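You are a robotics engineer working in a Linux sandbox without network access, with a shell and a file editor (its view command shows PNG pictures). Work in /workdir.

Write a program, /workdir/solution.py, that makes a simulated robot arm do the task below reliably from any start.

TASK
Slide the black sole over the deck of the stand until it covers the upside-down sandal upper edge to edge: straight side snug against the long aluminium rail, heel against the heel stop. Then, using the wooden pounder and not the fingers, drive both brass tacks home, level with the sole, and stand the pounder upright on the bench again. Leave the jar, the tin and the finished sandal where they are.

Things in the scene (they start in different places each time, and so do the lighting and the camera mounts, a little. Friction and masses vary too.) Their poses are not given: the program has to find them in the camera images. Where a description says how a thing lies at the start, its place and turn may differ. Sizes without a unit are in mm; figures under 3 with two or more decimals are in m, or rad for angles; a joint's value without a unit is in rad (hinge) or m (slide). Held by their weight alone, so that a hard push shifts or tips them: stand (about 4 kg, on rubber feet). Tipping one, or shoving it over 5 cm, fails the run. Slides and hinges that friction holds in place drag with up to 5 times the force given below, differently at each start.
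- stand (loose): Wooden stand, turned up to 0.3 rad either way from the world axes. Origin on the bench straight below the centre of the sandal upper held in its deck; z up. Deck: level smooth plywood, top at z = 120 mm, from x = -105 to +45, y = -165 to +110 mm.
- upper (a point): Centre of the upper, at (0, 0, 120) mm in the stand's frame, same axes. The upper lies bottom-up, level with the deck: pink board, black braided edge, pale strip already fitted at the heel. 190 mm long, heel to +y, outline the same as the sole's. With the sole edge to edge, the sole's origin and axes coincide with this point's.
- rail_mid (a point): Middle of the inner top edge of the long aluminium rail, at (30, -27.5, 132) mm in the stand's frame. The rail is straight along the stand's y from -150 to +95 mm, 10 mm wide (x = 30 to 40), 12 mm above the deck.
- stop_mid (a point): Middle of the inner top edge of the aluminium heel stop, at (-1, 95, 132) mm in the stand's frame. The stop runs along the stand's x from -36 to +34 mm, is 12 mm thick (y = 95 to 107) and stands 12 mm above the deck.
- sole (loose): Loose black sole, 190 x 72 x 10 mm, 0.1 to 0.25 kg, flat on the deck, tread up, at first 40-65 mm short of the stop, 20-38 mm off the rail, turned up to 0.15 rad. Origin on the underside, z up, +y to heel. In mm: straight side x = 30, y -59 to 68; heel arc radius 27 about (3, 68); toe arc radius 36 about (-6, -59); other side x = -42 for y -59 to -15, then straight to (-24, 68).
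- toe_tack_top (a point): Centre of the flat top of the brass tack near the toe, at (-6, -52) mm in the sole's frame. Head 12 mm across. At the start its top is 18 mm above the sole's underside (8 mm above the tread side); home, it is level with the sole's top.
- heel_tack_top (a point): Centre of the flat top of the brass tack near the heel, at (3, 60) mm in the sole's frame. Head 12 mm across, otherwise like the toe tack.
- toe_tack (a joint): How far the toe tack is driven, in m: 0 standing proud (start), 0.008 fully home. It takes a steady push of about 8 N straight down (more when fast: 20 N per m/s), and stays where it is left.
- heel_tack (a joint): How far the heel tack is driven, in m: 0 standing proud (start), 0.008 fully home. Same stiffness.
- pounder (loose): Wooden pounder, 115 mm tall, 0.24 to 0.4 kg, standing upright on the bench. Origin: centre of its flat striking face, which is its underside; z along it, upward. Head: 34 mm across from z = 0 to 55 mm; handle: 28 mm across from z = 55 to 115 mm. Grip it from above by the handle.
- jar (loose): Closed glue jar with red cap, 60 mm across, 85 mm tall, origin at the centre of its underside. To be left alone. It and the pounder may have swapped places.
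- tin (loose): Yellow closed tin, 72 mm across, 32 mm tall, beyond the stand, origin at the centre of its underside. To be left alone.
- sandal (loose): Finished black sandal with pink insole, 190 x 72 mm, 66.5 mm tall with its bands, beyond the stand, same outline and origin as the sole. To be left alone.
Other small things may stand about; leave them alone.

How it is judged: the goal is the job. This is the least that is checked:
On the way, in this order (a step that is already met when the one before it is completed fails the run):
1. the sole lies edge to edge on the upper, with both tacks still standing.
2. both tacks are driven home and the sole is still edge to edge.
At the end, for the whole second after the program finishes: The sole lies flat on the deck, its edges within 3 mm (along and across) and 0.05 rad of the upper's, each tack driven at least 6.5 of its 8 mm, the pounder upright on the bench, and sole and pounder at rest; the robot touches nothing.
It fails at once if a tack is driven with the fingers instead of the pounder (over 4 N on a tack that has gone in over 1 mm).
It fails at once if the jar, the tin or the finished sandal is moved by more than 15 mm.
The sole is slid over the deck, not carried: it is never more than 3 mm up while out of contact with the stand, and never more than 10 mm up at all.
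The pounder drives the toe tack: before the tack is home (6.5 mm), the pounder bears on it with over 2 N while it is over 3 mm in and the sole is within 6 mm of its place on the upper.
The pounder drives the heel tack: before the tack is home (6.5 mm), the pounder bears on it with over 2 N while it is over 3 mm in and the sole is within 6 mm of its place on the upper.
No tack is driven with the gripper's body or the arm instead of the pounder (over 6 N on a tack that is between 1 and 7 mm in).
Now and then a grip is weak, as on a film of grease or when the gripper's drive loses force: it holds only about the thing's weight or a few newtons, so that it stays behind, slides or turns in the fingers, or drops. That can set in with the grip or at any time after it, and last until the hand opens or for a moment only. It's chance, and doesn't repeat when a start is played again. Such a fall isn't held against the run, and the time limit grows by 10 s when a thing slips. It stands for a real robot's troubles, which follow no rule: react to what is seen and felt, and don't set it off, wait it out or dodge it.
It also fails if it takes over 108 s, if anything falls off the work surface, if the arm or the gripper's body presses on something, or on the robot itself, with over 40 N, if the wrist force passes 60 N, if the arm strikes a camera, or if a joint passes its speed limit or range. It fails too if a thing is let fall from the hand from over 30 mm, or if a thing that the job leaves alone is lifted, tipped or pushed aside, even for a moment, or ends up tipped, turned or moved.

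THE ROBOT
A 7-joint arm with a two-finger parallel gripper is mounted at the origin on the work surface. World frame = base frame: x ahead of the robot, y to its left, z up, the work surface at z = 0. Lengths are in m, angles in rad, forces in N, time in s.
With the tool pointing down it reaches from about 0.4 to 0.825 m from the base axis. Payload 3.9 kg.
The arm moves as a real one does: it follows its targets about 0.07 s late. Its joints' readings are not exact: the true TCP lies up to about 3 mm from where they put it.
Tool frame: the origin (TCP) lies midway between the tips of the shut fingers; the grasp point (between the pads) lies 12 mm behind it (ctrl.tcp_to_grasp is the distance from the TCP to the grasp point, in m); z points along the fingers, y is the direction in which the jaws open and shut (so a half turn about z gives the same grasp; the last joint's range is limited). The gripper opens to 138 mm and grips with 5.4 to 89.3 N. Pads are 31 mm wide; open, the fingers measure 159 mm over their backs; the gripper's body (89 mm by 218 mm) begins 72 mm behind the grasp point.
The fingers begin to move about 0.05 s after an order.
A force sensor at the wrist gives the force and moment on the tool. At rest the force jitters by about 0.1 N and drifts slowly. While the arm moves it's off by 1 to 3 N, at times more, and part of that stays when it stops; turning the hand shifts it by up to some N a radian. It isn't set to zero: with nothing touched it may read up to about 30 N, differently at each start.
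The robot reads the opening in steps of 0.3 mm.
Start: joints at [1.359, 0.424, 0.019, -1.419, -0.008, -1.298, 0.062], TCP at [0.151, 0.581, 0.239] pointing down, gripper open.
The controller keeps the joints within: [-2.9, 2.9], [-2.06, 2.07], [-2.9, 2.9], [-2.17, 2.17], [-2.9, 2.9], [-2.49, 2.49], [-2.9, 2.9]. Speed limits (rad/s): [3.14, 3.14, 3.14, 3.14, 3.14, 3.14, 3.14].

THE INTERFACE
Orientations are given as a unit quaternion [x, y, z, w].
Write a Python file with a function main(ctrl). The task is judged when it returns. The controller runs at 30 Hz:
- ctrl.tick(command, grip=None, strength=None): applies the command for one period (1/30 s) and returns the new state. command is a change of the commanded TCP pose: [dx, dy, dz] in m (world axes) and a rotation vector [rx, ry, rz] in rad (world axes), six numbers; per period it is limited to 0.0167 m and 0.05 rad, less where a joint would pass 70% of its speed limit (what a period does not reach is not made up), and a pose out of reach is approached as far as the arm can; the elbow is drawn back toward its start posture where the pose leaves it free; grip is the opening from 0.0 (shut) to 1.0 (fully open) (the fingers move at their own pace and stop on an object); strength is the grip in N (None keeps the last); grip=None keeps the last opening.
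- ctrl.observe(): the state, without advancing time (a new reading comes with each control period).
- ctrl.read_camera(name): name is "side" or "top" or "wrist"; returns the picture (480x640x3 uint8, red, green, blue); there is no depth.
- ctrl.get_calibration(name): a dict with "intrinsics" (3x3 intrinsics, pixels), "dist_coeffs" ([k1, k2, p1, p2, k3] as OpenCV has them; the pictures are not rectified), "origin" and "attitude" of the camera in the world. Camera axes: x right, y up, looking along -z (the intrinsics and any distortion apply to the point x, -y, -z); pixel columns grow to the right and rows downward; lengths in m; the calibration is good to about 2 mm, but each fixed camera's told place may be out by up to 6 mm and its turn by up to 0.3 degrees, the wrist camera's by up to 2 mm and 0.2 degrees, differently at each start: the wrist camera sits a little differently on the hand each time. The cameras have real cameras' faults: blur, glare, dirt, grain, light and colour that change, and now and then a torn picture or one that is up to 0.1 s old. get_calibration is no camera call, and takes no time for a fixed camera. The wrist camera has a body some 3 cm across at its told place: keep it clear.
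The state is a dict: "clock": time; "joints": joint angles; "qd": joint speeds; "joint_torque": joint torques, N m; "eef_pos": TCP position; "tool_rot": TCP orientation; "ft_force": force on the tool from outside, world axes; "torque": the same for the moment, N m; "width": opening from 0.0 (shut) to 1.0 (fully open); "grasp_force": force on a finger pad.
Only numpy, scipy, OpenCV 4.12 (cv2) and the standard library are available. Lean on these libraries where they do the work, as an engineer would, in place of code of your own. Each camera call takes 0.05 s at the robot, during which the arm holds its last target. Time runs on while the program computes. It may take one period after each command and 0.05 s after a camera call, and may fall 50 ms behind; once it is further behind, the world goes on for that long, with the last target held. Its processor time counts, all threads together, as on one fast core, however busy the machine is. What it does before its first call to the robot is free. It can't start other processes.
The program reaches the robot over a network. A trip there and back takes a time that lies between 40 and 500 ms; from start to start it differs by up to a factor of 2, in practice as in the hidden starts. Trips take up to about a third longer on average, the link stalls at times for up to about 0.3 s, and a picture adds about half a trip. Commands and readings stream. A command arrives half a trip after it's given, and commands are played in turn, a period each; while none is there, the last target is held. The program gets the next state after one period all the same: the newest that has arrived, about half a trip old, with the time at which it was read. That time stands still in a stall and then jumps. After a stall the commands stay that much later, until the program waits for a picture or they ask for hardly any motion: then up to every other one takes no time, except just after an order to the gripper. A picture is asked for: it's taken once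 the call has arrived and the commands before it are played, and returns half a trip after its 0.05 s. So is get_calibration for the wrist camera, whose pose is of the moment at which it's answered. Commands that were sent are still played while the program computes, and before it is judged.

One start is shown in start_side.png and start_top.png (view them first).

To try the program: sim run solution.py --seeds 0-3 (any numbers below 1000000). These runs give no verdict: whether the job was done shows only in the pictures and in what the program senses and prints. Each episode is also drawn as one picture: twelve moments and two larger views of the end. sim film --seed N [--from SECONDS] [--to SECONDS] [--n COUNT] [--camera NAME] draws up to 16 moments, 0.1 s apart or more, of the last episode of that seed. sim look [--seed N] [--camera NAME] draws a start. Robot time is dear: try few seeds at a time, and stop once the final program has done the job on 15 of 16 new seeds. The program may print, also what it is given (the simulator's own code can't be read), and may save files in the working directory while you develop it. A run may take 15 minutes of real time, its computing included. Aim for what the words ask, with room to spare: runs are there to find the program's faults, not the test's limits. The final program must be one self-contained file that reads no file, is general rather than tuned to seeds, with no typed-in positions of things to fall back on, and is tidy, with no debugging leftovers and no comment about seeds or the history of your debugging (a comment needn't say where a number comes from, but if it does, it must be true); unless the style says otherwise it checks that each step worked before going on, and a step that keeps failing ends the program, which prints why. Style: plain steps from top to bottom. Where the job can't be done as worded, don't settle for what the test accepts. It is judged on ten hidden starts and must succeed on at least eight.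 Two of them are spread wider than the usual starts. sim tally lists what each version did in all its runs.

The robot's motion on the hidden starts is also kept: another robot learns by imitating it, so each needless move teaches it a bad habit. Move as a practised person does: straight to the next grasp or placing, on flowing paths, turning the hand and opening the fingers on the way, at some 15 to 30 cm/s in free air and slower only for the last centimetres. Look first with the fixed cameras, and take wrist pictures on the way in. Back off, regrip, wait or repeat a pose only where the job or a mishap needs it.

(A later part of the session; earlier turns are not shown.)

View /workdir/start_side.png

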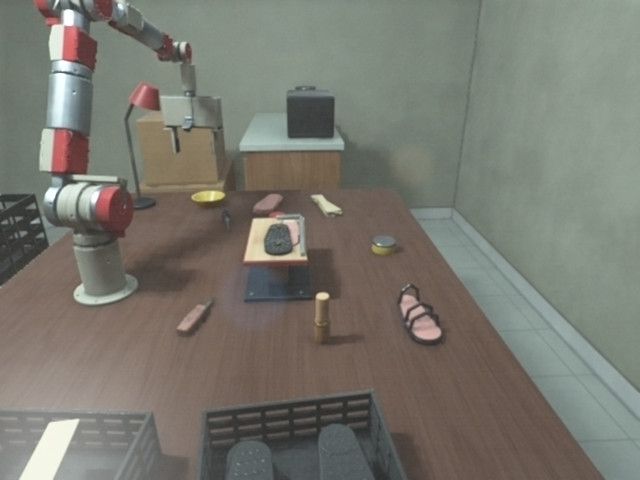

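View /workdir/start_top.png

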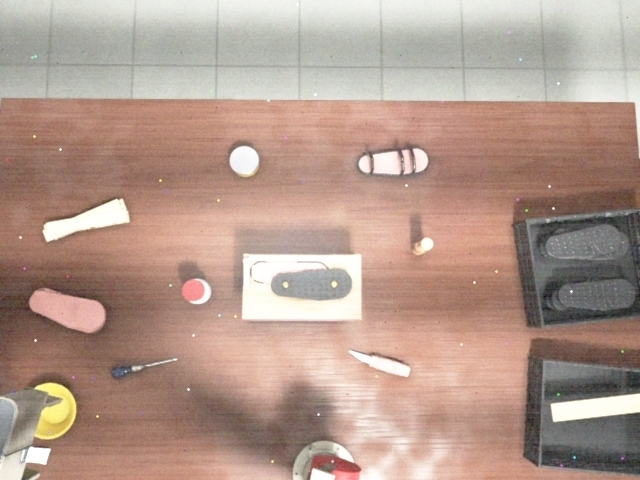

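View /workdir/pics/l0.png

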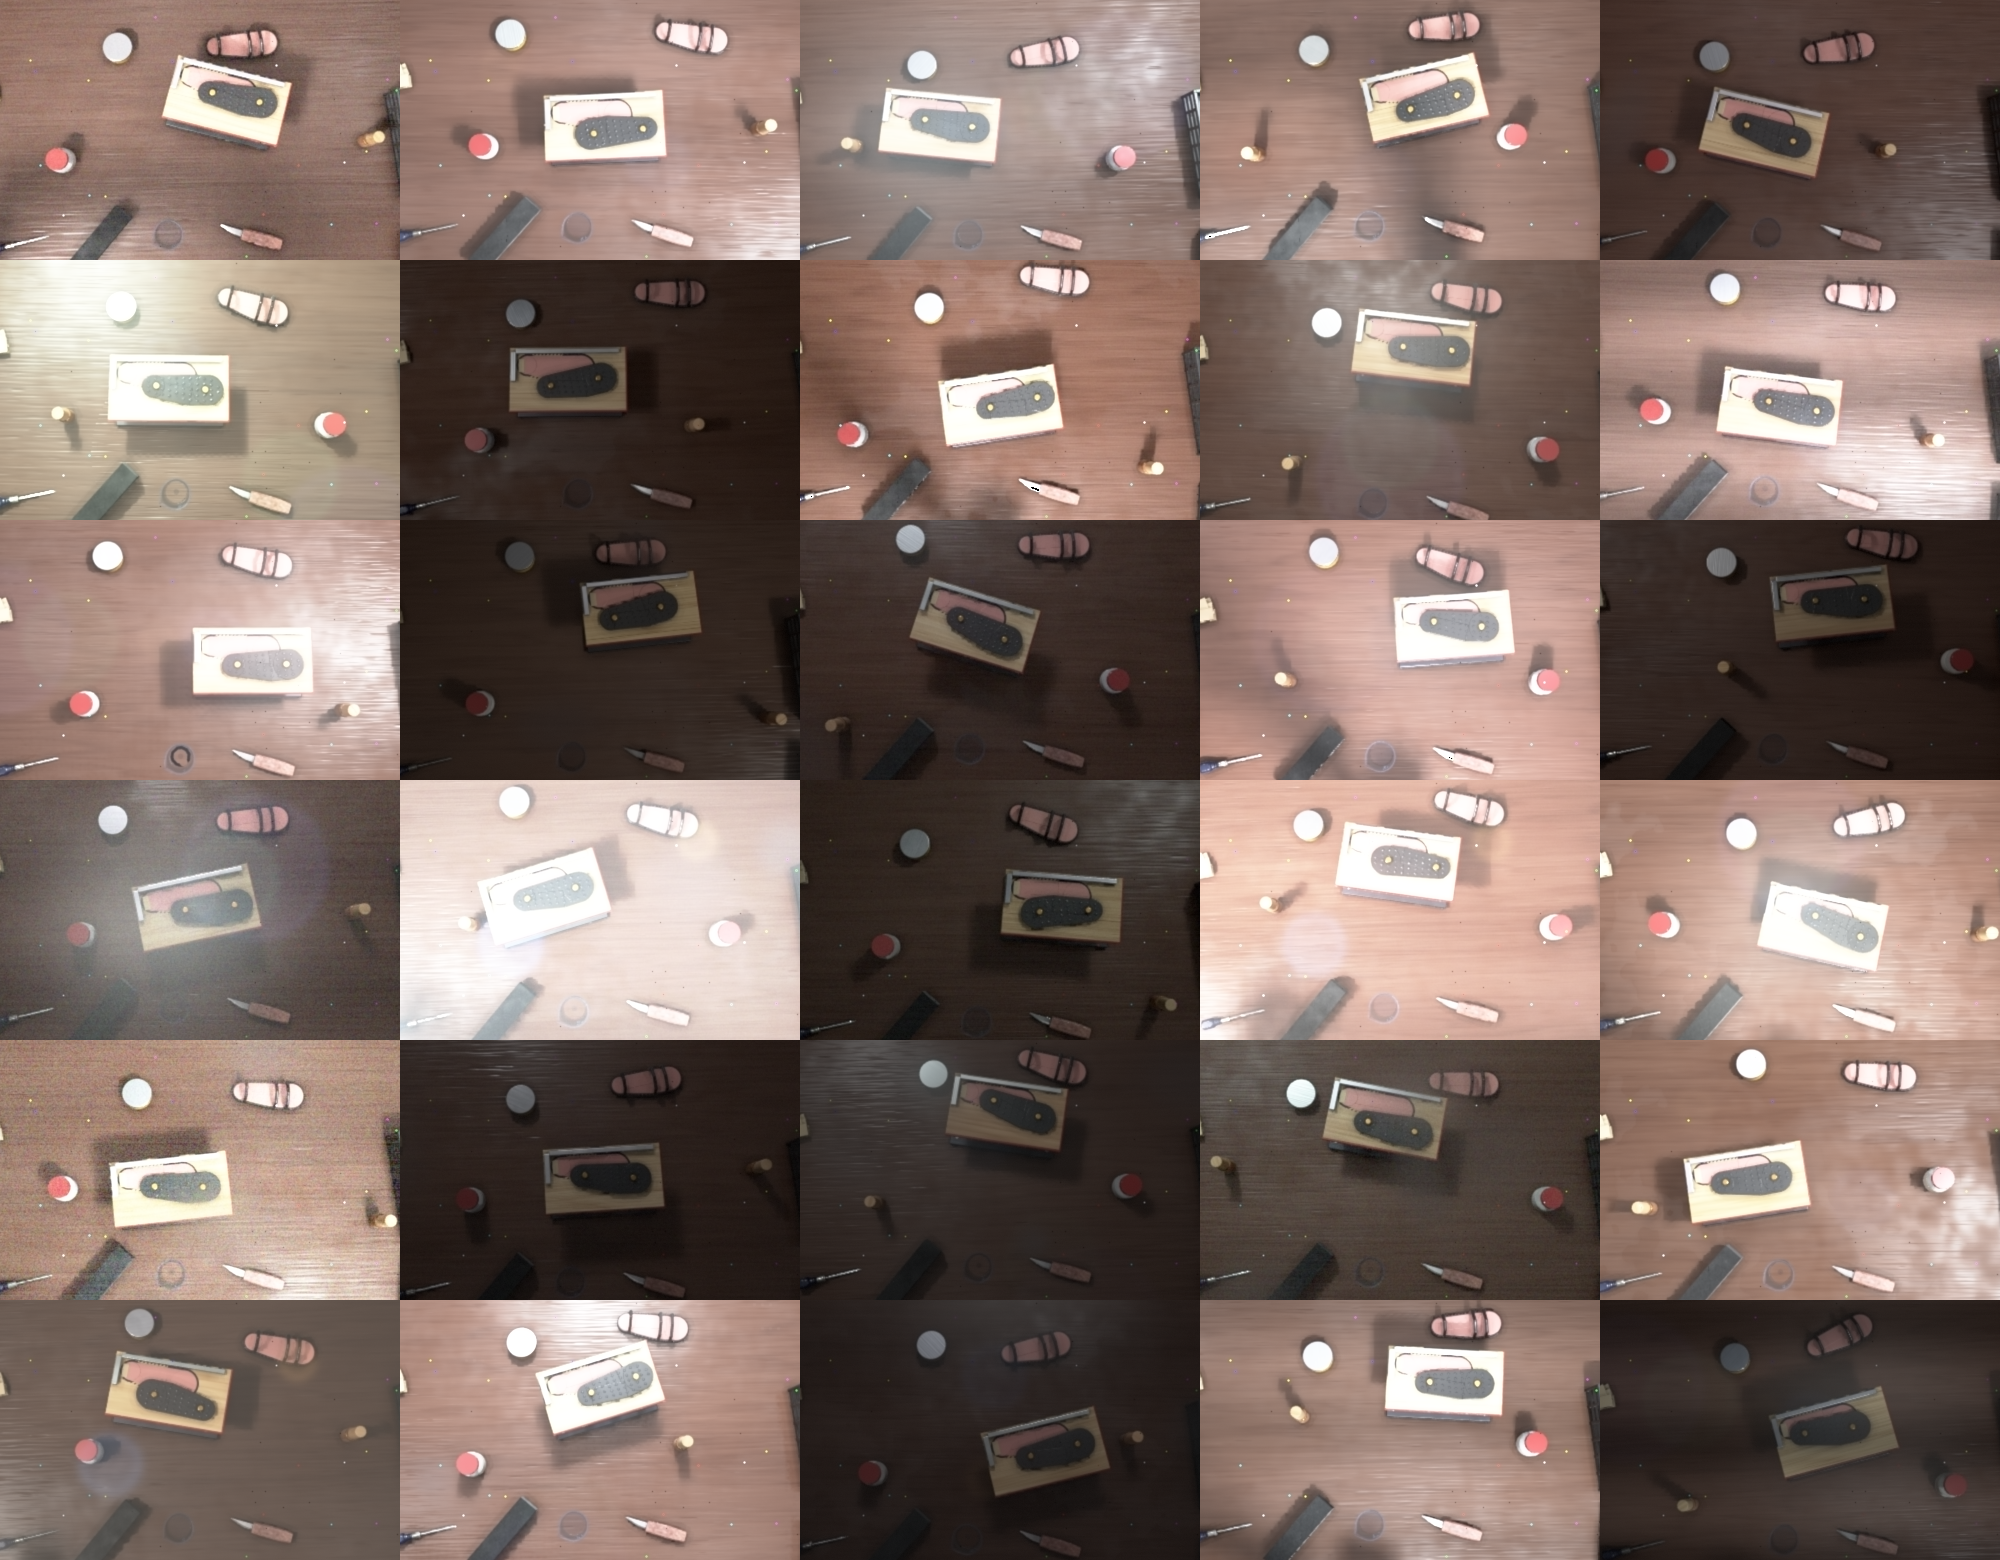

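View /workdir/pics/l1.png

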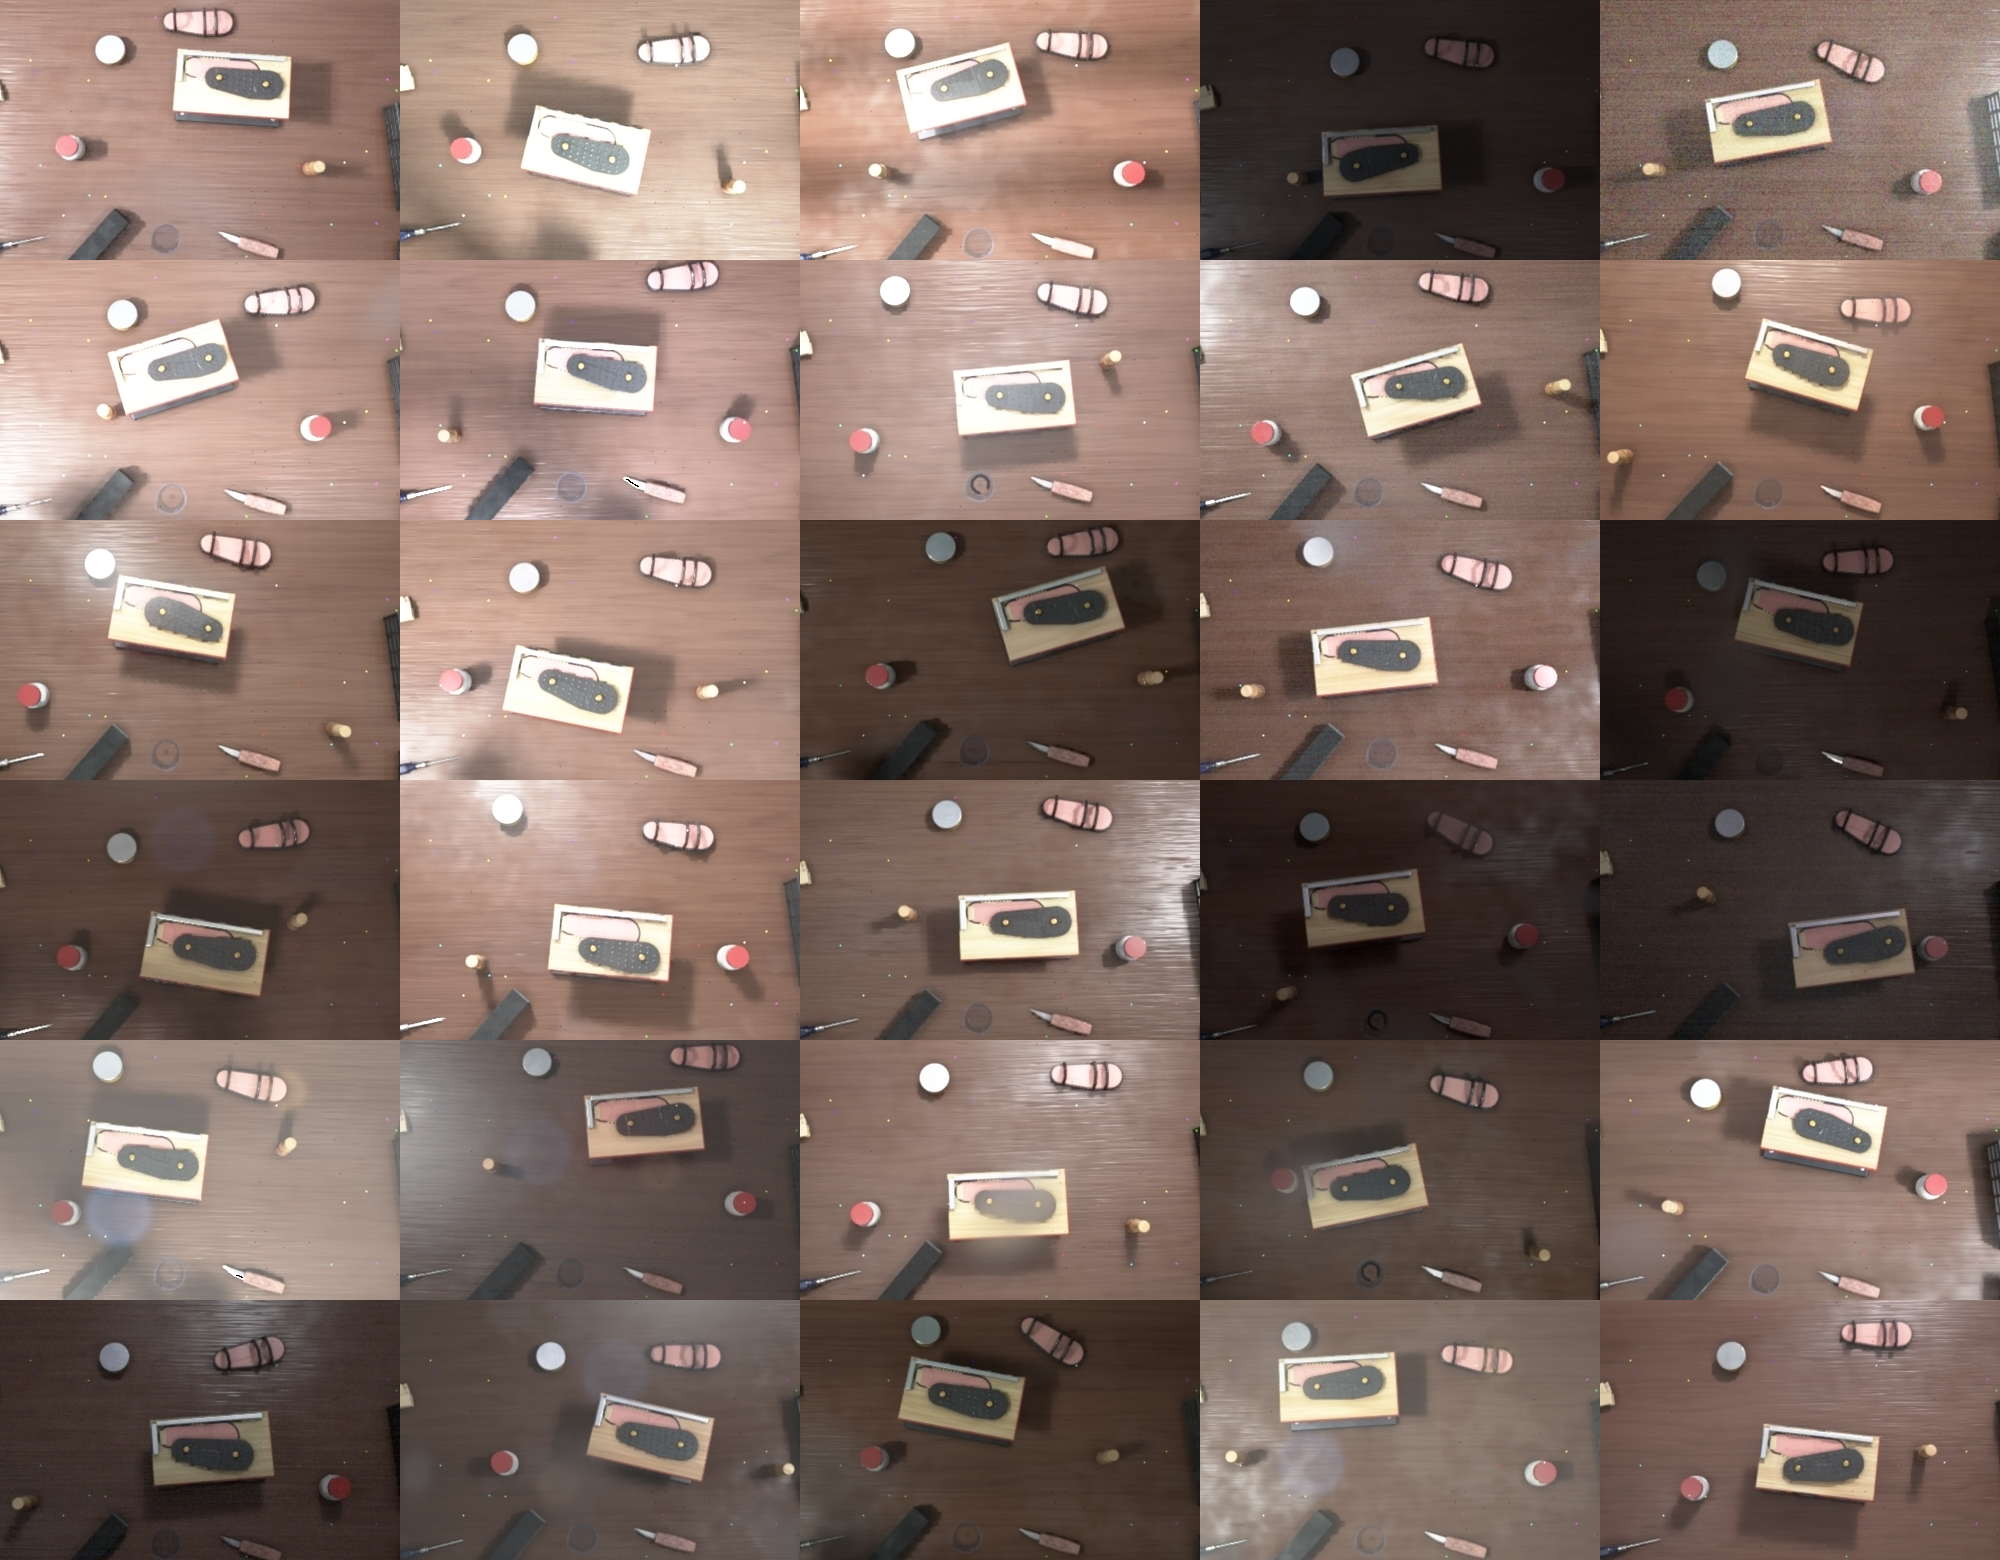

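```bash
cd /workdir; cat > dev/exp1_body.py <<'E'
import pickle,time
def down(yaw): return Rotation.from_euler('z',yaw)*Rotation.from_euler('x',np.pi)
def main(ctrl):
    L=[];P=[]
    try: run(ctrl,L,P)
    finally:
        f='/workdir/data/e_%d.pkl'%(time.time_ns()//1000%10**9); pickle.dump((L,P),open(f,'wb')); print(f)
def run(ctrl,L,P):
    def view(n):
        im=ctrl.read_camera(n); c=ctrl.get_calibration(n); P.append((n,im,c,ctrl.observe())); return View(im,c)
    v=view('top'); st,q,s=find_stand(v)
    c=place(st,(-0.025,-0.04)); y=np.arange(-.3,.31,.05)
    so,s=search(v,SOLE,c-.06,c+.06,st[2]+np.r_[y,y+np.pi],.003); so,q=refine(v,SOLE,so)
    print(st,relative(st,so),q)
    s=ctrl.observe(); cur=[s['eef_pos'].copy(),Rotation.from_quat(s['tool_rot'])]; tag=['']
    def tick(p,r,**k):
        s=ctrl.tick(np.r_[p-cur[0],(r*cur[1].inv()).as_rotvec()],**k); cur[:]=[p.copy(),r]
        L.append(dict(s,cmd=p.copy(),cr=r.as_quat(),tag=tag[0])); return s
    def move(p,yaw,T,stop=None,**k):
        p0,r0=cur; w=(down(yaw)*r0.inv()).as_rotvec(); n=int(T*30)
        for i in range(1,n+1):
            u=i/n; u=u*u*(3-2*u) if not stop else u
            s=tick(p0+(p-p0)*u,Rotation.from_rotvec(w*u)*r0,**k)
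            if stop and stop(s): return
    def hold(T):
        for i in range(int(T*30)): s=tick(*cur)
        return s
    tag[0]='go'
    g=place(so,(-.004,0.002))
    move(np.r_[g,.22],so[2],3,grip=.4); hold(.7)
    w=view('wrist')
    st2,q=refine(w,DECK,st,(.015,.006,.003)); so2,q2=refine(w,SOLE,so,(.015,.006,.003)); print(st2,q,relative(st2,so2),q2)
    g=place(so2,(-.004,0.002)); tag[0]='down'
    move(np.r_[g,.14],so2[2],1); f0=hold(.7)['ft_force']; tag[0]='touch'
    move(np.r_[g,.115],so2[2],25/5,stop=lambda s:s['ft_force'][2]-f0[2]>5); tag[0]='hold'; hold(1.5)
    view('wrist'); tag[0]='drag'
    move(np.r_[place(st2,(-.004+.003,.002+.003)),cur[0][2]],st2[2],2); tag[0]='hold2'; hold(1); view('wrist')
    tag[0]='up'; move(np.r_[cur[0][:2],.22],st2[2],1); hold(.7); w=view('wrist')
    st3,q=refine(w,DECK,st2); so3,q2=refine(w,SOLE,st3); print(st3,q,relative(st3,so3),q2)
    view('top')
E
cat dev/vision.py dev/exp1_body.py > dev/exp1.py; sim run dev/exp1.py --seeds 2 --film
```

```text
seed 2: ran (20.63 s, 0.14 s of it while the program computed)
  peaks (forces smoothed over 0.04 s; joint_speed as a share of its limit): {'wrist_N': 38.05, 'joint_speed': 0.71}
  printed:
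    [ 0.50810367  0.10828977 -0.24626773] [-0.03548086 -0.03294922  3.45445093] 0.9196428571428571
    [ 0.5047853   0.1091025  -0.24791935] 0.8047619047619048 [-0.03646996 -0.03145881  3.45621026] 0.9464285714285714
    [ 0.49921585  0.11068934 -0.24839917] 0.4523809523809524 [ 0.00142015  0.00313711 -0.00271978] 0.4017857142857143
    /workdir/data/e_995845345.pkl
seed 2 drawn, picture: /workdir/pics/film_25_2.png
1 run
```

View /workdir/pics/film_25_2.png

```bash
cd /workdir; cat > dev/show.py <<'E'
import pickle,sys,numpy as np,cv2
from scipy.spatial.transform import Rotation as R
np.set_printoptions(precision=2,suppress=True,linewidth=220)
L,P=pickle.load(open(sys.argv[1],'rb'))[:2]
step=int(sys.argv[2]) if len(sys.argv)>2 else 5
t0,t1=(float(sys.argv[3]),float(sys.argv[4])) if len(sys.argv)>3 else (0,999)
for s in L[::step]:
    if t0<=s['clock']<=t1: print('%6.2f %-8s'%(s['clock'],s['tag']),(s['cmd']*1e3).round(1),((s['eef_pos']-s['cmd'])*1e3),(R.from_quat(s['tool_rot'])*R.from_quat(s['cr']).inv()).as_rotvec(degrees=True),s['ft_force'],s['torque'],'w%.1f g%.0f'%(s['width']*138,s['grasp_force']),'j7 %.2f'%s['joints'][6])
ims=[p[1] for p in P]
while len(ims)%3: ims.append(ims[0]*0)
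cv2.imwrite('pics/t.png',np.vstack([np.hstack(ims[i:i+3]) for i in range(0,len(ims),3)])[...,::-1])
E
python3 dev/show.py data/e_995845345.pkl 5
```

View /workdir/pics/t.png

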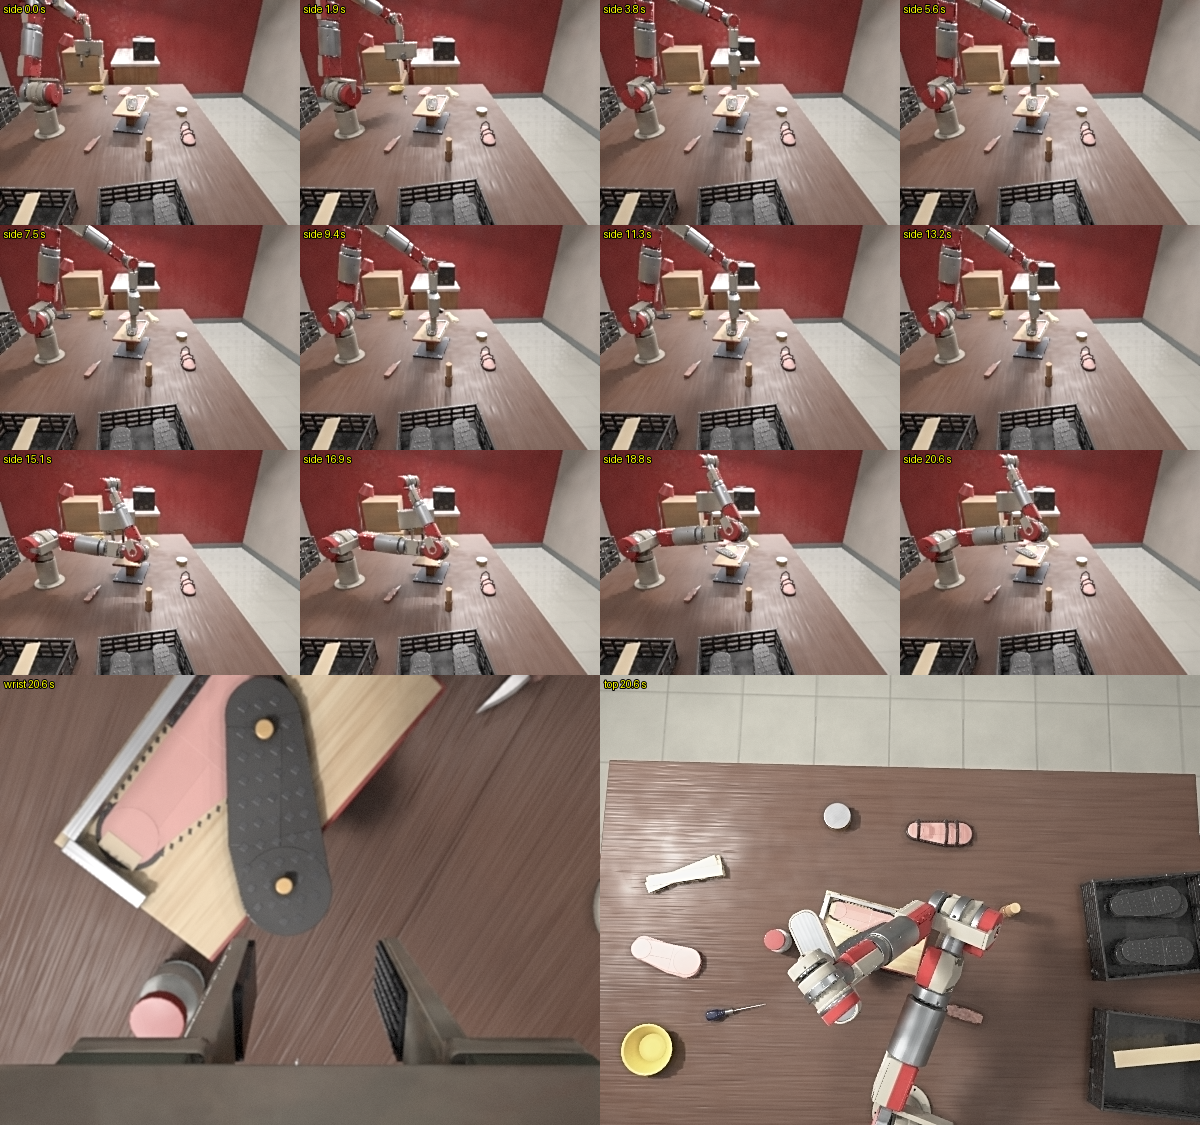

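```text
  0.44 go       [145.2 579.3 229. ] [0.04 0.52 0.48] [ 0.08 -0.03 -0.04] [ 0.24 -1.74 -7.07] [ 0.08  0.08 -0.02] w138.0 g0 j7 0.06
  0.61 go       [149.2 573.2 228.9] [-3.86  6.93  0.52] [ 0.11 -0.04 -1.39] [ 0.23 -0.69 -7.02] [ 0.15  0.06 -0.02] w138.0 g0 j7 0.06
  0.78 go       [158.4 559.1 228.6] [-13.13  20.74   0.53] [ 0.04 -0.02 -4.11] [-0.12 -1.18 -8.29] [ 0.13  0.09 -0.03] w123.1 g0 j7 0.06
  0.94 go       [172.2 538.  228.2] [-22.76  35.73   5.31] [ 0.43 -0.14 -6.52] [-1.28 -0.58 -6.91] [ 0.14  0.15 -0.02] w79.3 g0 j7 0.01
  1.11 go       [189.8 511.  227.7] [-28.1   46.13   6.39] [ 0.48 -0.17 -9.  ] [-0.15 -0.92 -6.87] [ 0.09  0.11 -0.03] w56.2 g0 j7 -0.07
  1.29 go       [210.7 479.2 227.2] [-32.44  53.92   7.01] [  0.52  -0.16 -10.65] [ 0.65 -2.59 -7.69] [ 0.08  0.1  -0.01] w55.3 g0 j7 -0.20
  1.45 go       [234.1 443.4 226.5] [-38.7   65.69   7.59] [  0.56  -0.19 -13.15] [-0.03 -0.13 -8.87] [ 0.1   0.11 -0.02] w55.3 g0 j7 -0.34
  1.58 go       [259.4 404.8 225.8] [-47.09  78.53   8.25] [  0.55  -0.11 -15.89] [-0.25  0.51 -7.94] [ 0.05  0.1  -0.02] w55.3 g0 j7 -0.49
  1.77 go       [285.8 364.4 225.1] [-47.25  79.65   8.71] [  0.58   0.04 -16.07] [ 0.53 -2.05 -8.63] [ 0.03  0.11 -0.02] w55.3 g0 j7 -0.72
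  1.93 go       [312.8 323.1 224.3] [-48.46  82.27   9.1 ] [  0.59   0.18 -16.49] [-2.32 -1.22 -8.07] [ 0.01  0.11 -0.01] w55.3 g0 j7 -0.96
  2.11 go       [339.7 282.  223.6] [-47.03  80.86   9.33] [  0.57   0.33 -16.02] [ 0.62 -1.9  -9.43] [-0.02  0.1  -0.02] w55.3 g0 j7 -1.22
  2.28 go       [365.8 242.2 222.9] [-44.3   77.5    9.48] [  0.53   0.48 -15.27] [ 1.77 -1.61 -8.21] [-0.04  0.08 -0.02] w55.3 g0 j7 -1.50
  2.46 go       [390.4 204.6 222.2] [-40.44  72.31   9.45] [  0.46   0.62 -14.12] [-1.   -1.92 -8.42] [-0.06  0.07 -0.01] w55.3 g0 j7 -1.78
  2.62 go       [412.8 170.3 221.6] [-38.43  68.95  10.09] [  0.48   0.66 -13.45] [-0.02 -0.34 -7.41] [-0.05  0.03 -0.01] w55.3 g0 j7 -2.03
  2.78 go       [432.5 140.3 221. ] [-37.22  59.73   8.46] [  0.28   0.98 -11.97] [ -0.57  -0.37 -10.53] [-0.1   0.07 -0.  ] w55.3 g0 j7 -2.28
  2.92 go       [448.7 115.5 220.6] [-34.71  55.01   8.38] [  0.21   1.11 -11.19] [-0.82  0.17 -8.29] [-0.09  0.02  0.  ] w55.3 g0 j7 -2.47
  3.08 go       [460.7  97.1 220.3] [-26.34  43.38   8.25] [ 0.26  1.01 -9.31] [ 0.09 -0.83 -7.97] [-0.1   0.02 -0.  ] w55.3 g0 j7 -2.65
  3.27 go       [467.9  86.1 220.1] [-15.96  26.3    7.96] [ 0.25  1.06 -6.08] [-0.61 -1.53 -8.18] [-0.09  0.01  0.  ] w55.3 g0 j7 -2.82
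  3.45 go       [469.8  83.3 220. ] [-3.5  11.09  7.3 ] [ 0.36  1.35 -2.69] [-0.81 -0.41 -7.87] [-0.09  0.01  0.01] w55.3 g0 j7 -2.89
  3.60 go       [469.8  83.3 220. ] [ 5.27 -1.    7.46] [ 0.45  1.06 -1.31] [-0.39 -1.1  -7.5 ] [-0.08  0.01  0.  ] w55.3 g0 j7 -2.90
  3.78 go       [469.8  83.3 220. ] [ 6.72 -5.75  7.69] [ 0.37  1.06 -1.02] [-0.95 -0.4  -7.56] [-0.06  0.    0.  ] w55.3 g0 j7 -2.90
  3.95 go       [469.8  83.3 220. ] [ 6.08 -0.33  8.86] [ 0.38  0.96 -0.31] [ 0.13 -0.82 -7.43] [-0.07 -0.    0.01] w55.3 g0 j7 -2.90
  4.12 go       [469.8  83.3 220. ] [5.53 2.83 9.46] [0.35 0.91 0.13] [-0.31 -1.42 -7.63] [-0.08  0.    0.01] w55.3 g0 j7 -2.90
  4.73 down     [469.5  83.4 214.1] [ 5.57  3.78 15.58] [0.33 0.91 0.16] [ 0.12 -1.05 -7.34] [-0.08 -0.    0.  ] w55.3 g0 j7 -2.90
  4.97 down     [468.8  83.9 199.3] [ 5.69  3.15 29.95] [0.3  0.98 0.16] [-0.09 -1.38 -7.81] [-0.09 -0.02 -0.  ] w55.3 g0 j7 -2.90
  5.16 down     [467.8  84.5 180. ] [ 5.89  2.08 47.75] [0.24 1.   0.13] [-0.82 -1.5  -7.36] [-0.09  0.03  0.01] w55.3 g0 j7 -2.90
  5.33 down     [466.9  85.2 160.7] [ 7.24  1.75 56.62] [0.29 0.67 0.08] [-0.12 -0.84 -8.05] [-0.08 -0.01  0.01] w55.3 g0 j7 -2.89
  5.49 down     [466.1  85.6 145.9] [ 7.34  1.8  53.04] [0.33 0.79 0.07] [-0.69 -0.78 -7.87] [-0.09  0.    0.  ] w55.3 g0 j7 -2.88
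  5.66 down     [465.8  85.8 140. ] [ 6.8   1.33 38.18] [ 0.33  0.91 -0.04] [-0.41 -1.25 -8.58] [-0.09 -0.01  0.01] w55.3 g0 j7 -2.87
  5.81 down     [465.8  85.8 140. ] [ 6.05  1.21 22.15] [ 0.33  0.95 -0.12] [ 0.   -0.96 -8.86] [-0.09 -0.01  0.01] w55.3 g0 j7 -2.87
  5.96 down     [465.8  85.8 140. ] [ 5.51  1.3  11.74] [ 0.32  0.98 -0.15] [-0.72 -0.74 -8.61] [-0.08  0.01  0.01] w55.3 g0 j7 -2.86
  6.16 down     [465.8  85.8 140. ] [5.74 1.37 9.53] [ 0.32  0.92 -0.15] [-0.06 -0.79 -7.69] [-0.08 -0.01  0.  ] w55.3 g0 j7 -2.86
  6.33 down     [465.8  85.8 140. ] [5.63 1.3  9.47] [ 0.32  0.93 -0.16] [-0.05 -1.21 -8.05] [-0.08  0.01  0.  ] w55.3 g0 j7 -2.86
  6.48 touch    [465.8  85.8 139.3] [ 5.72  1.3  10.17] [ 0.32  0.92 -0.16] [ 0.05 -1.2  -7.74] [-0.1  -0.    0.01] w55.3 g0 j7 -2.86
  6.65 touch    [465.8  85.8 138.5] [ 5.67  1.36 11.  ] [ 0.32  0.92 -0.16] [-0.13 -1.23 -8.11] [-0.08 -0.    0.  ] w55.3 g0 j7 -2.86
  6.83 touch    [465.8  85.8 137.7] [ 5.75  1.51 11.22] [ 0.34  0.89 -0.17] [ 0.23 -1.08 -7.57] [-0.08  0.01  0.01] w55.3 g0 j7 -2.86
  6.98 touch    [465.8  85.8 136.8] [ 5.53  1.48 10.99] [ 0.32  0.93 -0.13] [ 0.04 -1.14 -7.61] [-0.09  0.    0.01] w55.3 g0 j7 -2.86
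  7.11 touch    [465.8  85.8 136. ] [ 5.52  1.37 11.16] [ 0.32  0.93 -0.16] [-0.02 -0.97 -7.43] [-0.08  0.    0.01] w55.3 g0 j7 -2.86
  7.31 touch    [465.8  85.8 135.2] [ 5.63  1.03 11.  ] [ 0.31  0.93 -0.19] [-0.26 -0.94 -7.43] [-0.08 -0.01  0.01] w55.3 g0 j7 -2.86
  7.49 touch    [465.8  85.8 134.3] [ 5.61  1.24 10.92] [ 0.32  0.93 -0.17] [-0.27 -0.95 -7.58] [-0.09 -0.    0.  ] w55.3 g0 j7 -2.86
  7.65 touch    [465.8  85.8 133.5] [ 5.58  1.34 10.96] [ 0.32  0.93 -0.16] [-0.47 -1.28 -7.75] [-0.09 -0.    0.01] w55.3 g0 j7 -2.86
  7.83 touch    [465.8  85.8 132.7] [ 5.58  1.4  10.91] [ 0.32  0.93 -0.15] [-0.53 -1.08 -7.86] [-0.09 -0.    0.01] w55.3 g0 j7 -2.86
  7.99 touch    [465.8  85.8 131.8] [ 5.59  1.45 10.94] [ 0.32  0.93 -0.15] [-0.52 -1.03 -7.82] [-0.08  0.    0.01] w55.3 g0 j7 -2.86
  8.17 touch    [465.8  85.8 131. ] [ 5.58  1.53 10.88] [ 0.33  0.93 -0.14] [-0.15 -1.08 -7.74] [-0.05 -0.    0.01] w55.3 g0 j7 -2.86
  8.28 touch    [465.8  85.8 130.2] [ 5.54  1.16 11.13] [ 0.33  0.94 -0.19] [-0.22 -1.1  -7.85] [-0.09 -0.    0.01] w55.3 g0 j7 -2.86
  8.47 touch    [465.8  85.8 129.3] [ 5.61  1.07 11.22] [ 0.31  0.93 -0.19] [ 0.19 -1.16 -7.77] [-0.08  0.    0.  ] w55.3 g0 j7 -2.86
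  8.67 touch    [465.8  85.8 128.5] [ 5.59  1.29 11.05] [ 0.32  0.93 -0.17] [-0.05 -1.26 -7.81] [-0.08 -0.    0.01] w55.3 g0 j7 -2.86
  8.82 touch    [465.8  85.8 127.7] [ 5.6   1.37 11.1 ] [ 0.32  0.93 -0.16] [ 0.06 -1.47 -7.9 ] [-0.09 -0.    0.01] w55.3 g0 j7 -2.86
  8.95 touch    [465.8  85.8 126.8] [ 5.59  1.4  11.32] [ 0.32  0.93 -0.15] [-0.11 -1.2  -8.02] [-0.08 -0.    0.  ] w55.3 g0 j7 -2.85
  9.14 touch    [465.8  85.8 126. ] [ 5.57  1.48 11.16] [ 0.32  0.93 -0.14] [ 0.18 -1.35 -7.94] [-0.09 -0.    0.  ] w55.3 g0 j7 -2.85
  9.28 touch    [465.8  85.8 125.2] [ 5.61  1.37 11.36] [ 0.33  0.93 -0.17] [ 0.2  -1.29 -8.07] [-0.08 -0.    0.  ] w55.3 g0 j7 -2.85
  9.50 touch    [465.8  85.8 124.3] [ 5.59  1.13 11.07] [ 0.31  0.93 -0.18] [-0.03 -1.22 -7.93] [-0.08  0.    0.01] w55.3 g0 j7 -2.85
  9.61 touch    [465.8  85.8 123.5] [ 5.62  1.2  11.4 ] [ 0.31  0.93 -0.17] [-0.23 -1.18 -7.67] [-0.09  0.    0.  ] w55.3 g0 j7 -2.85
  9.83 touch    [465.8  85.8 122.7] [ 5.57  1.33 11.1 ] [ 0.32  0.93 -0.16] [-0.1  -1.27 -7.79] [-0.08 -0.01  0.01] w55.3 g0 j7 -2.85
  9.99 touch    [465.8  85.8 121.8] [ 5.6   1.4  11.39] [ 0.32  0.93 -0.15] [-0.32 -1.01 -7.59] [-0.08 -0.    0.01] w55.3 g0 j7 -2.85
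 10.12 touch    [465.8  85.8 121. ] [ 5.6   1.44 11.61] [ 0.32  0.93 -0.15] [-0.06 -1.37 -8.02] [-0.09  0.01  0.01] w55.3 g0 j7 -2.85
 10.32 touch    [465.8  85.8 120.2] [ 5.58  1.48 11.42] [ 0.32  0.93 -0.15] [ 0.1  -1.16 -8.29] [-0.09 -0.01  0.  ] w55.3 g0 j7 -2.85
 10.49 touch    [465.8  85.8 119.3] [ 5.62  1.12 11.39] [ 0.31  0.93 -0.18] [-0.37 -1.41 -8.05] [-0.09 -0.01  0.  ] w55.3 g0 j7 -2.85
 10.64 touch    [465.8  85.8 118.5] [ 5.66  1.14 11.86] [ 0.29  0.93 -0.25] [-0.45 -0.94 -4.73] [-0.13  0.04 -0.  ] w55.3 g2 j7 -2.85
 10.82 hold     [465.8  85.8 118. ] [ 5.66  1.12 12.25] [ 0.25  0.94 -0.25] [-0.47 -0.41  0.36] [-0.18  0.02 -0.01] w55.3 g4 j7 -2.85
 10.97 hold     [465.8  85.8 118. ] [ 5.67  1.11 12.19] [ 0.21  0.95 -0.27] [-0.38 -0.18  3.58] [-0.21  0.01 -0.01] w55.3 g6 j7 -2.85
 11.17 hold     [465.8  85.8 118. ] [ 5.83  1.15 12.1 ] [ 0.17  0.93 -0.51] [-1.42 -0.14  6.53] [-0.32  0.15 -0.02] w55.3 g7 j7 -2.84
 11.32 hold     [465.8  85.8 118. ] [ 5.81  1.14 12.09] [ 0.17  0.93 -0.51] [-1.2   0.05  6.66] [-0.32  0.15 -0.01] w55.3 g7 j7 -2.84
 11.45 hold     [465.8  85.8 118. ] [ 5.84  1.16 12.1 ] [ 0.17  0.93 -0.51] [-1.3  -0.35  6.26] [-0.31  0.15 -0.01] w55.3 g7 j7 -2.84
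 11.67 hold     [465.8  85.8 118. ] [ 5.82  1.17 12.09] [ 0.17  0.93 -0.5 ] [-1.32 -0.24  6.6 ] [-0.32  0.15 -0.02] w55.3 g7 j7 -2.84
 11.81 hold     [465.8  85.8 118. ] [ 5.83  1.17 12.11] [ 0.17  0.93 -0.51] [-1.19 -0.35  6.36] [-0.32  0.15 -0.02] w55.3 g7 j7 -2.84
 11.97 hold     [465.8  85.8 118. ] [ 5.82  1.15 12.1 ] [ 0.17  0.93 -0.51] [-1.34 -0.15  6.52] [-0.32  0.15 -0.02] w55.3 g7 j7 -2.84
 12.17 hold     [465.8  85.8 118. ] [ 5.82  1.15 12.09] [ 0.17  0.93 -0.51] [-1.29  0.14  6.37] [-0.32  0.15 -0.01] w55.3 g7 j7 -2.84
 12.90 drag     [466.   85.9 118. ] [ 5.69  1.06 12.1 ] [ 0.17  0.93 -1.03] [-1.25 -0.08  6.51] [-0.32  0.15 -0.02] w55.3 g7 j7 -2.84
 13.07 drag     [467.3  86.9 118. ] [ 4.35  0.07 12.09] [ 0.12  0.94 -6.61] [-1.16 -0.4   6.83] [-0.32  0.16 -0.02] w55.3 g7 j7 -2.84
 13.22 drag     [469.9  88.8 118. ] [ 1.54 -1.91 11.96] [ -0.05   1.04 -16.39] [-6.   -0.54 16.47] [-0.51  0.98 -0.41] w55.3 g12 j7 -2.85
 13.39 drag     [473.5  91.4 118. ] [ 1.67 -4.1  11.95] [ -0.26   0.91 -24.79] [-3.76 -1.48 22.11] [-0.57  0.71 -0.43] w55.3 g15 j7 -2.87
 13.56 drag     [477.8  94.5 118. ] [ 0.   -6.18 12.1 ] [ -0.54   0.76 -34.2 ] [-2.79 -1.77 19.46] [-0.2   0.47 -0.56] w55.3 g14 j7 -2.88
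 13.74 drag     [482.5  97.9 118. ] [-0.19 -8.24 12.5 ] [ -1.36   0.23 -41.14] [-1.53 -9.25 26.17] [-1.11  0.91  0.28] w55.0 g17 j7 -2.89
 13.84 drag     [487.4 101.4 118. ] [ -2.22 -10.44  12.14] [ -0.87   0.69 -55.48] [-4.73  0.93 28.25] [ 0.8   1.01 -1.1 ] w55.3 g18 j7 -2.87
 14.07 drag     [492.2 104.9 118. ] [ -3.86 -10.28  12.2 ] [ -1.29   0.89 -55.42] [-6.49 -2.58 30.97] [ 0.46  2.35 -1.02] w55.0 g24 j7 -2.87
 14.21 drag     [496.6 108.1 118. ] [ -7.31 -11.67  12.24] [ -1.45   0.8  -64.24] [-8.71 -2.81 30.14] [ 0.3   2.77 -0.75] w55.0 g23 j7 -2.88
 14.39 drag     [500.3 110.8 118. ] [ -8.93 -10.8   12.49] [ -1.56   0.23 -69.61] [-8.6  -3.35 22.9 ] [ 0.07  2.91 -0.87] w55.0 g21 j7 -2.88
 14.53 drag     [503.1 112.8 118. ] [-13.38  -6.78  12.9 ] [ -1.82  -0.51 -72.88] [ 20.04 -14.71   4.73] [-1.78 -2.32  0.22] w55.0 g7 j7 -2.90
 14.68 drag     [504.8 114.  118. ] [-58.61  12.93  14.78] [ -1.7   -0.28 -68.03] [-0.89 -1.03 -6.92] [-0.05  0.04  0.02] w55.3 g0 j7 -2.89
 14.85 hold2    [505.  114.2 118. ] [-96.61  21.56  24.85] [ -2.04  -0.22 -58.45] [-0.72 -1.62 -8.35] [ 0.01 -0.06  0.02] w55.3 g0 j7 -2.90
 15.07 hold2    [505.  114.2 118. ] [-122.68   39.52   41.37] [ -2.53   0.15 -49.97] [-0.37 -1.92 -7.87] [ 0.03 -0.12  0.04] w55.3 g0 j7 -2.90
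 15.18 hold2    [505.  114.2 118. ] [-124.41   39.97   44.05] [ -2.39   0.11 -49.44] [-1.49  0.54 -7.67] [ 0.22 -0.04  0.02] w55.3 g0 j7 -2.90
 15.40 hold2    [505.  114.2 118. ] [-123.98   38.99   46.74] [ -2.17  -0.18 -49.48] [-0.22 -1.17 -7.43] [ 0.09 -0.11  0.03] w55.3 g0 j7 -2.90
 15.56 hold2    [505.  114.2 118. ] [-123.88   38.87   47.58] [ -2.11  -0.29 -49.45] [-0.64 -1.14 -7.7 ] [ 0.1  -0.11  0.02] w55.3 g0 j7 -2.90
 15.70 hold2    [505.  114.2 118. ] [-123.92   39.     47.89] [ -2.09  -0.32 -49.43] [-0.18 -1.12 -7.52] [ 0.1  -0.1   0.02] w55.3 g0 j7 -2.90
 16.52 up       [505.  114.2 119.3] [-124.26   39.53   46.5 ] [ -2.06  -0.4  -49.3 ] [-0.34 -1.03 -7.67] [ 0.1  -0.1   0.02] w55.3 g0 j7 -2.90
 16.67 up       [505.  114.2 132.1] [-124.25   39.5    33.72] [ -2.07  -0.41 -49.3 ] [-0.35 -1.06 -8.03] [ 0.1  -0.11  0.01] w55.3 g0 j7 -2.90
 16.79 up       [505.  114.2 153.9] [-124.43   39.23   12.88] [ -2.09  -0.55 -49.21] [-0.62 -1.55 -8.21] [ 0.1  -0.09  0.02] w55.3 g0 j7 -2.90
 17.01 up       [505.  114.2 179.1] [-123.79   38.83    2.98] [ -2.05  -0.82 -49.16] [ 0.91 -1.26 -5.32] [ 0.11 -0.13  0.02] w55.3 g0 j7 -2.90
 17.19 up       [505.  114.2 202.1] [-123.66   38.69   -6.92] [ -2.18  -0.62 -49.21] [-1.15 -1.94 -7.95] [ 0.1  -0.11  0.03] w55.3 g0 j7 -2.90
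 17.35 up       [505.  114.2 217.1] [-123.64   39.05    2.3 ] [ -2.13  -0.57 -49.26] [-0.41  0.42 -8.21] [ 0.1  -0.11  0.03] w55.3 g0 j7 -2.90
 17.51 up       [505.  114.2 220. ] [-124.29   39.98   22.73] [ -2.06  -0.43 -49.31] [-0.11 -1.39 -8.38] [ 0.1  -0.11  0.03] w55.3 g0 j7 -2.90
 17.66 up       [505.  114.2 220. ] [-125.32   40.31   39.67] [ -2.03  -0.36 -49.32] [-0.99 -1.65 -7.28] [ 0.1  -0.11  0.02] w55.3 g0 j7 -2.90
 17.84 up       [505.  114.2 220. ] [-125.95   40.17   47.92] [ -2.03  -0.33 -49.41] [-0.51 -1.05 -7.27] [ 0.09 -0.1   0.03] w55.3 g0 j7 -2.90
 18.02 up       [505.  114.2 220. ] [-125.9    39.97   47.89] [ -2.04  -0.31 -49.43] [-0.4  -1.28 -7.87] [ 0.1  -0.11  0.03] w55.3 g0 j7 -2.90
```

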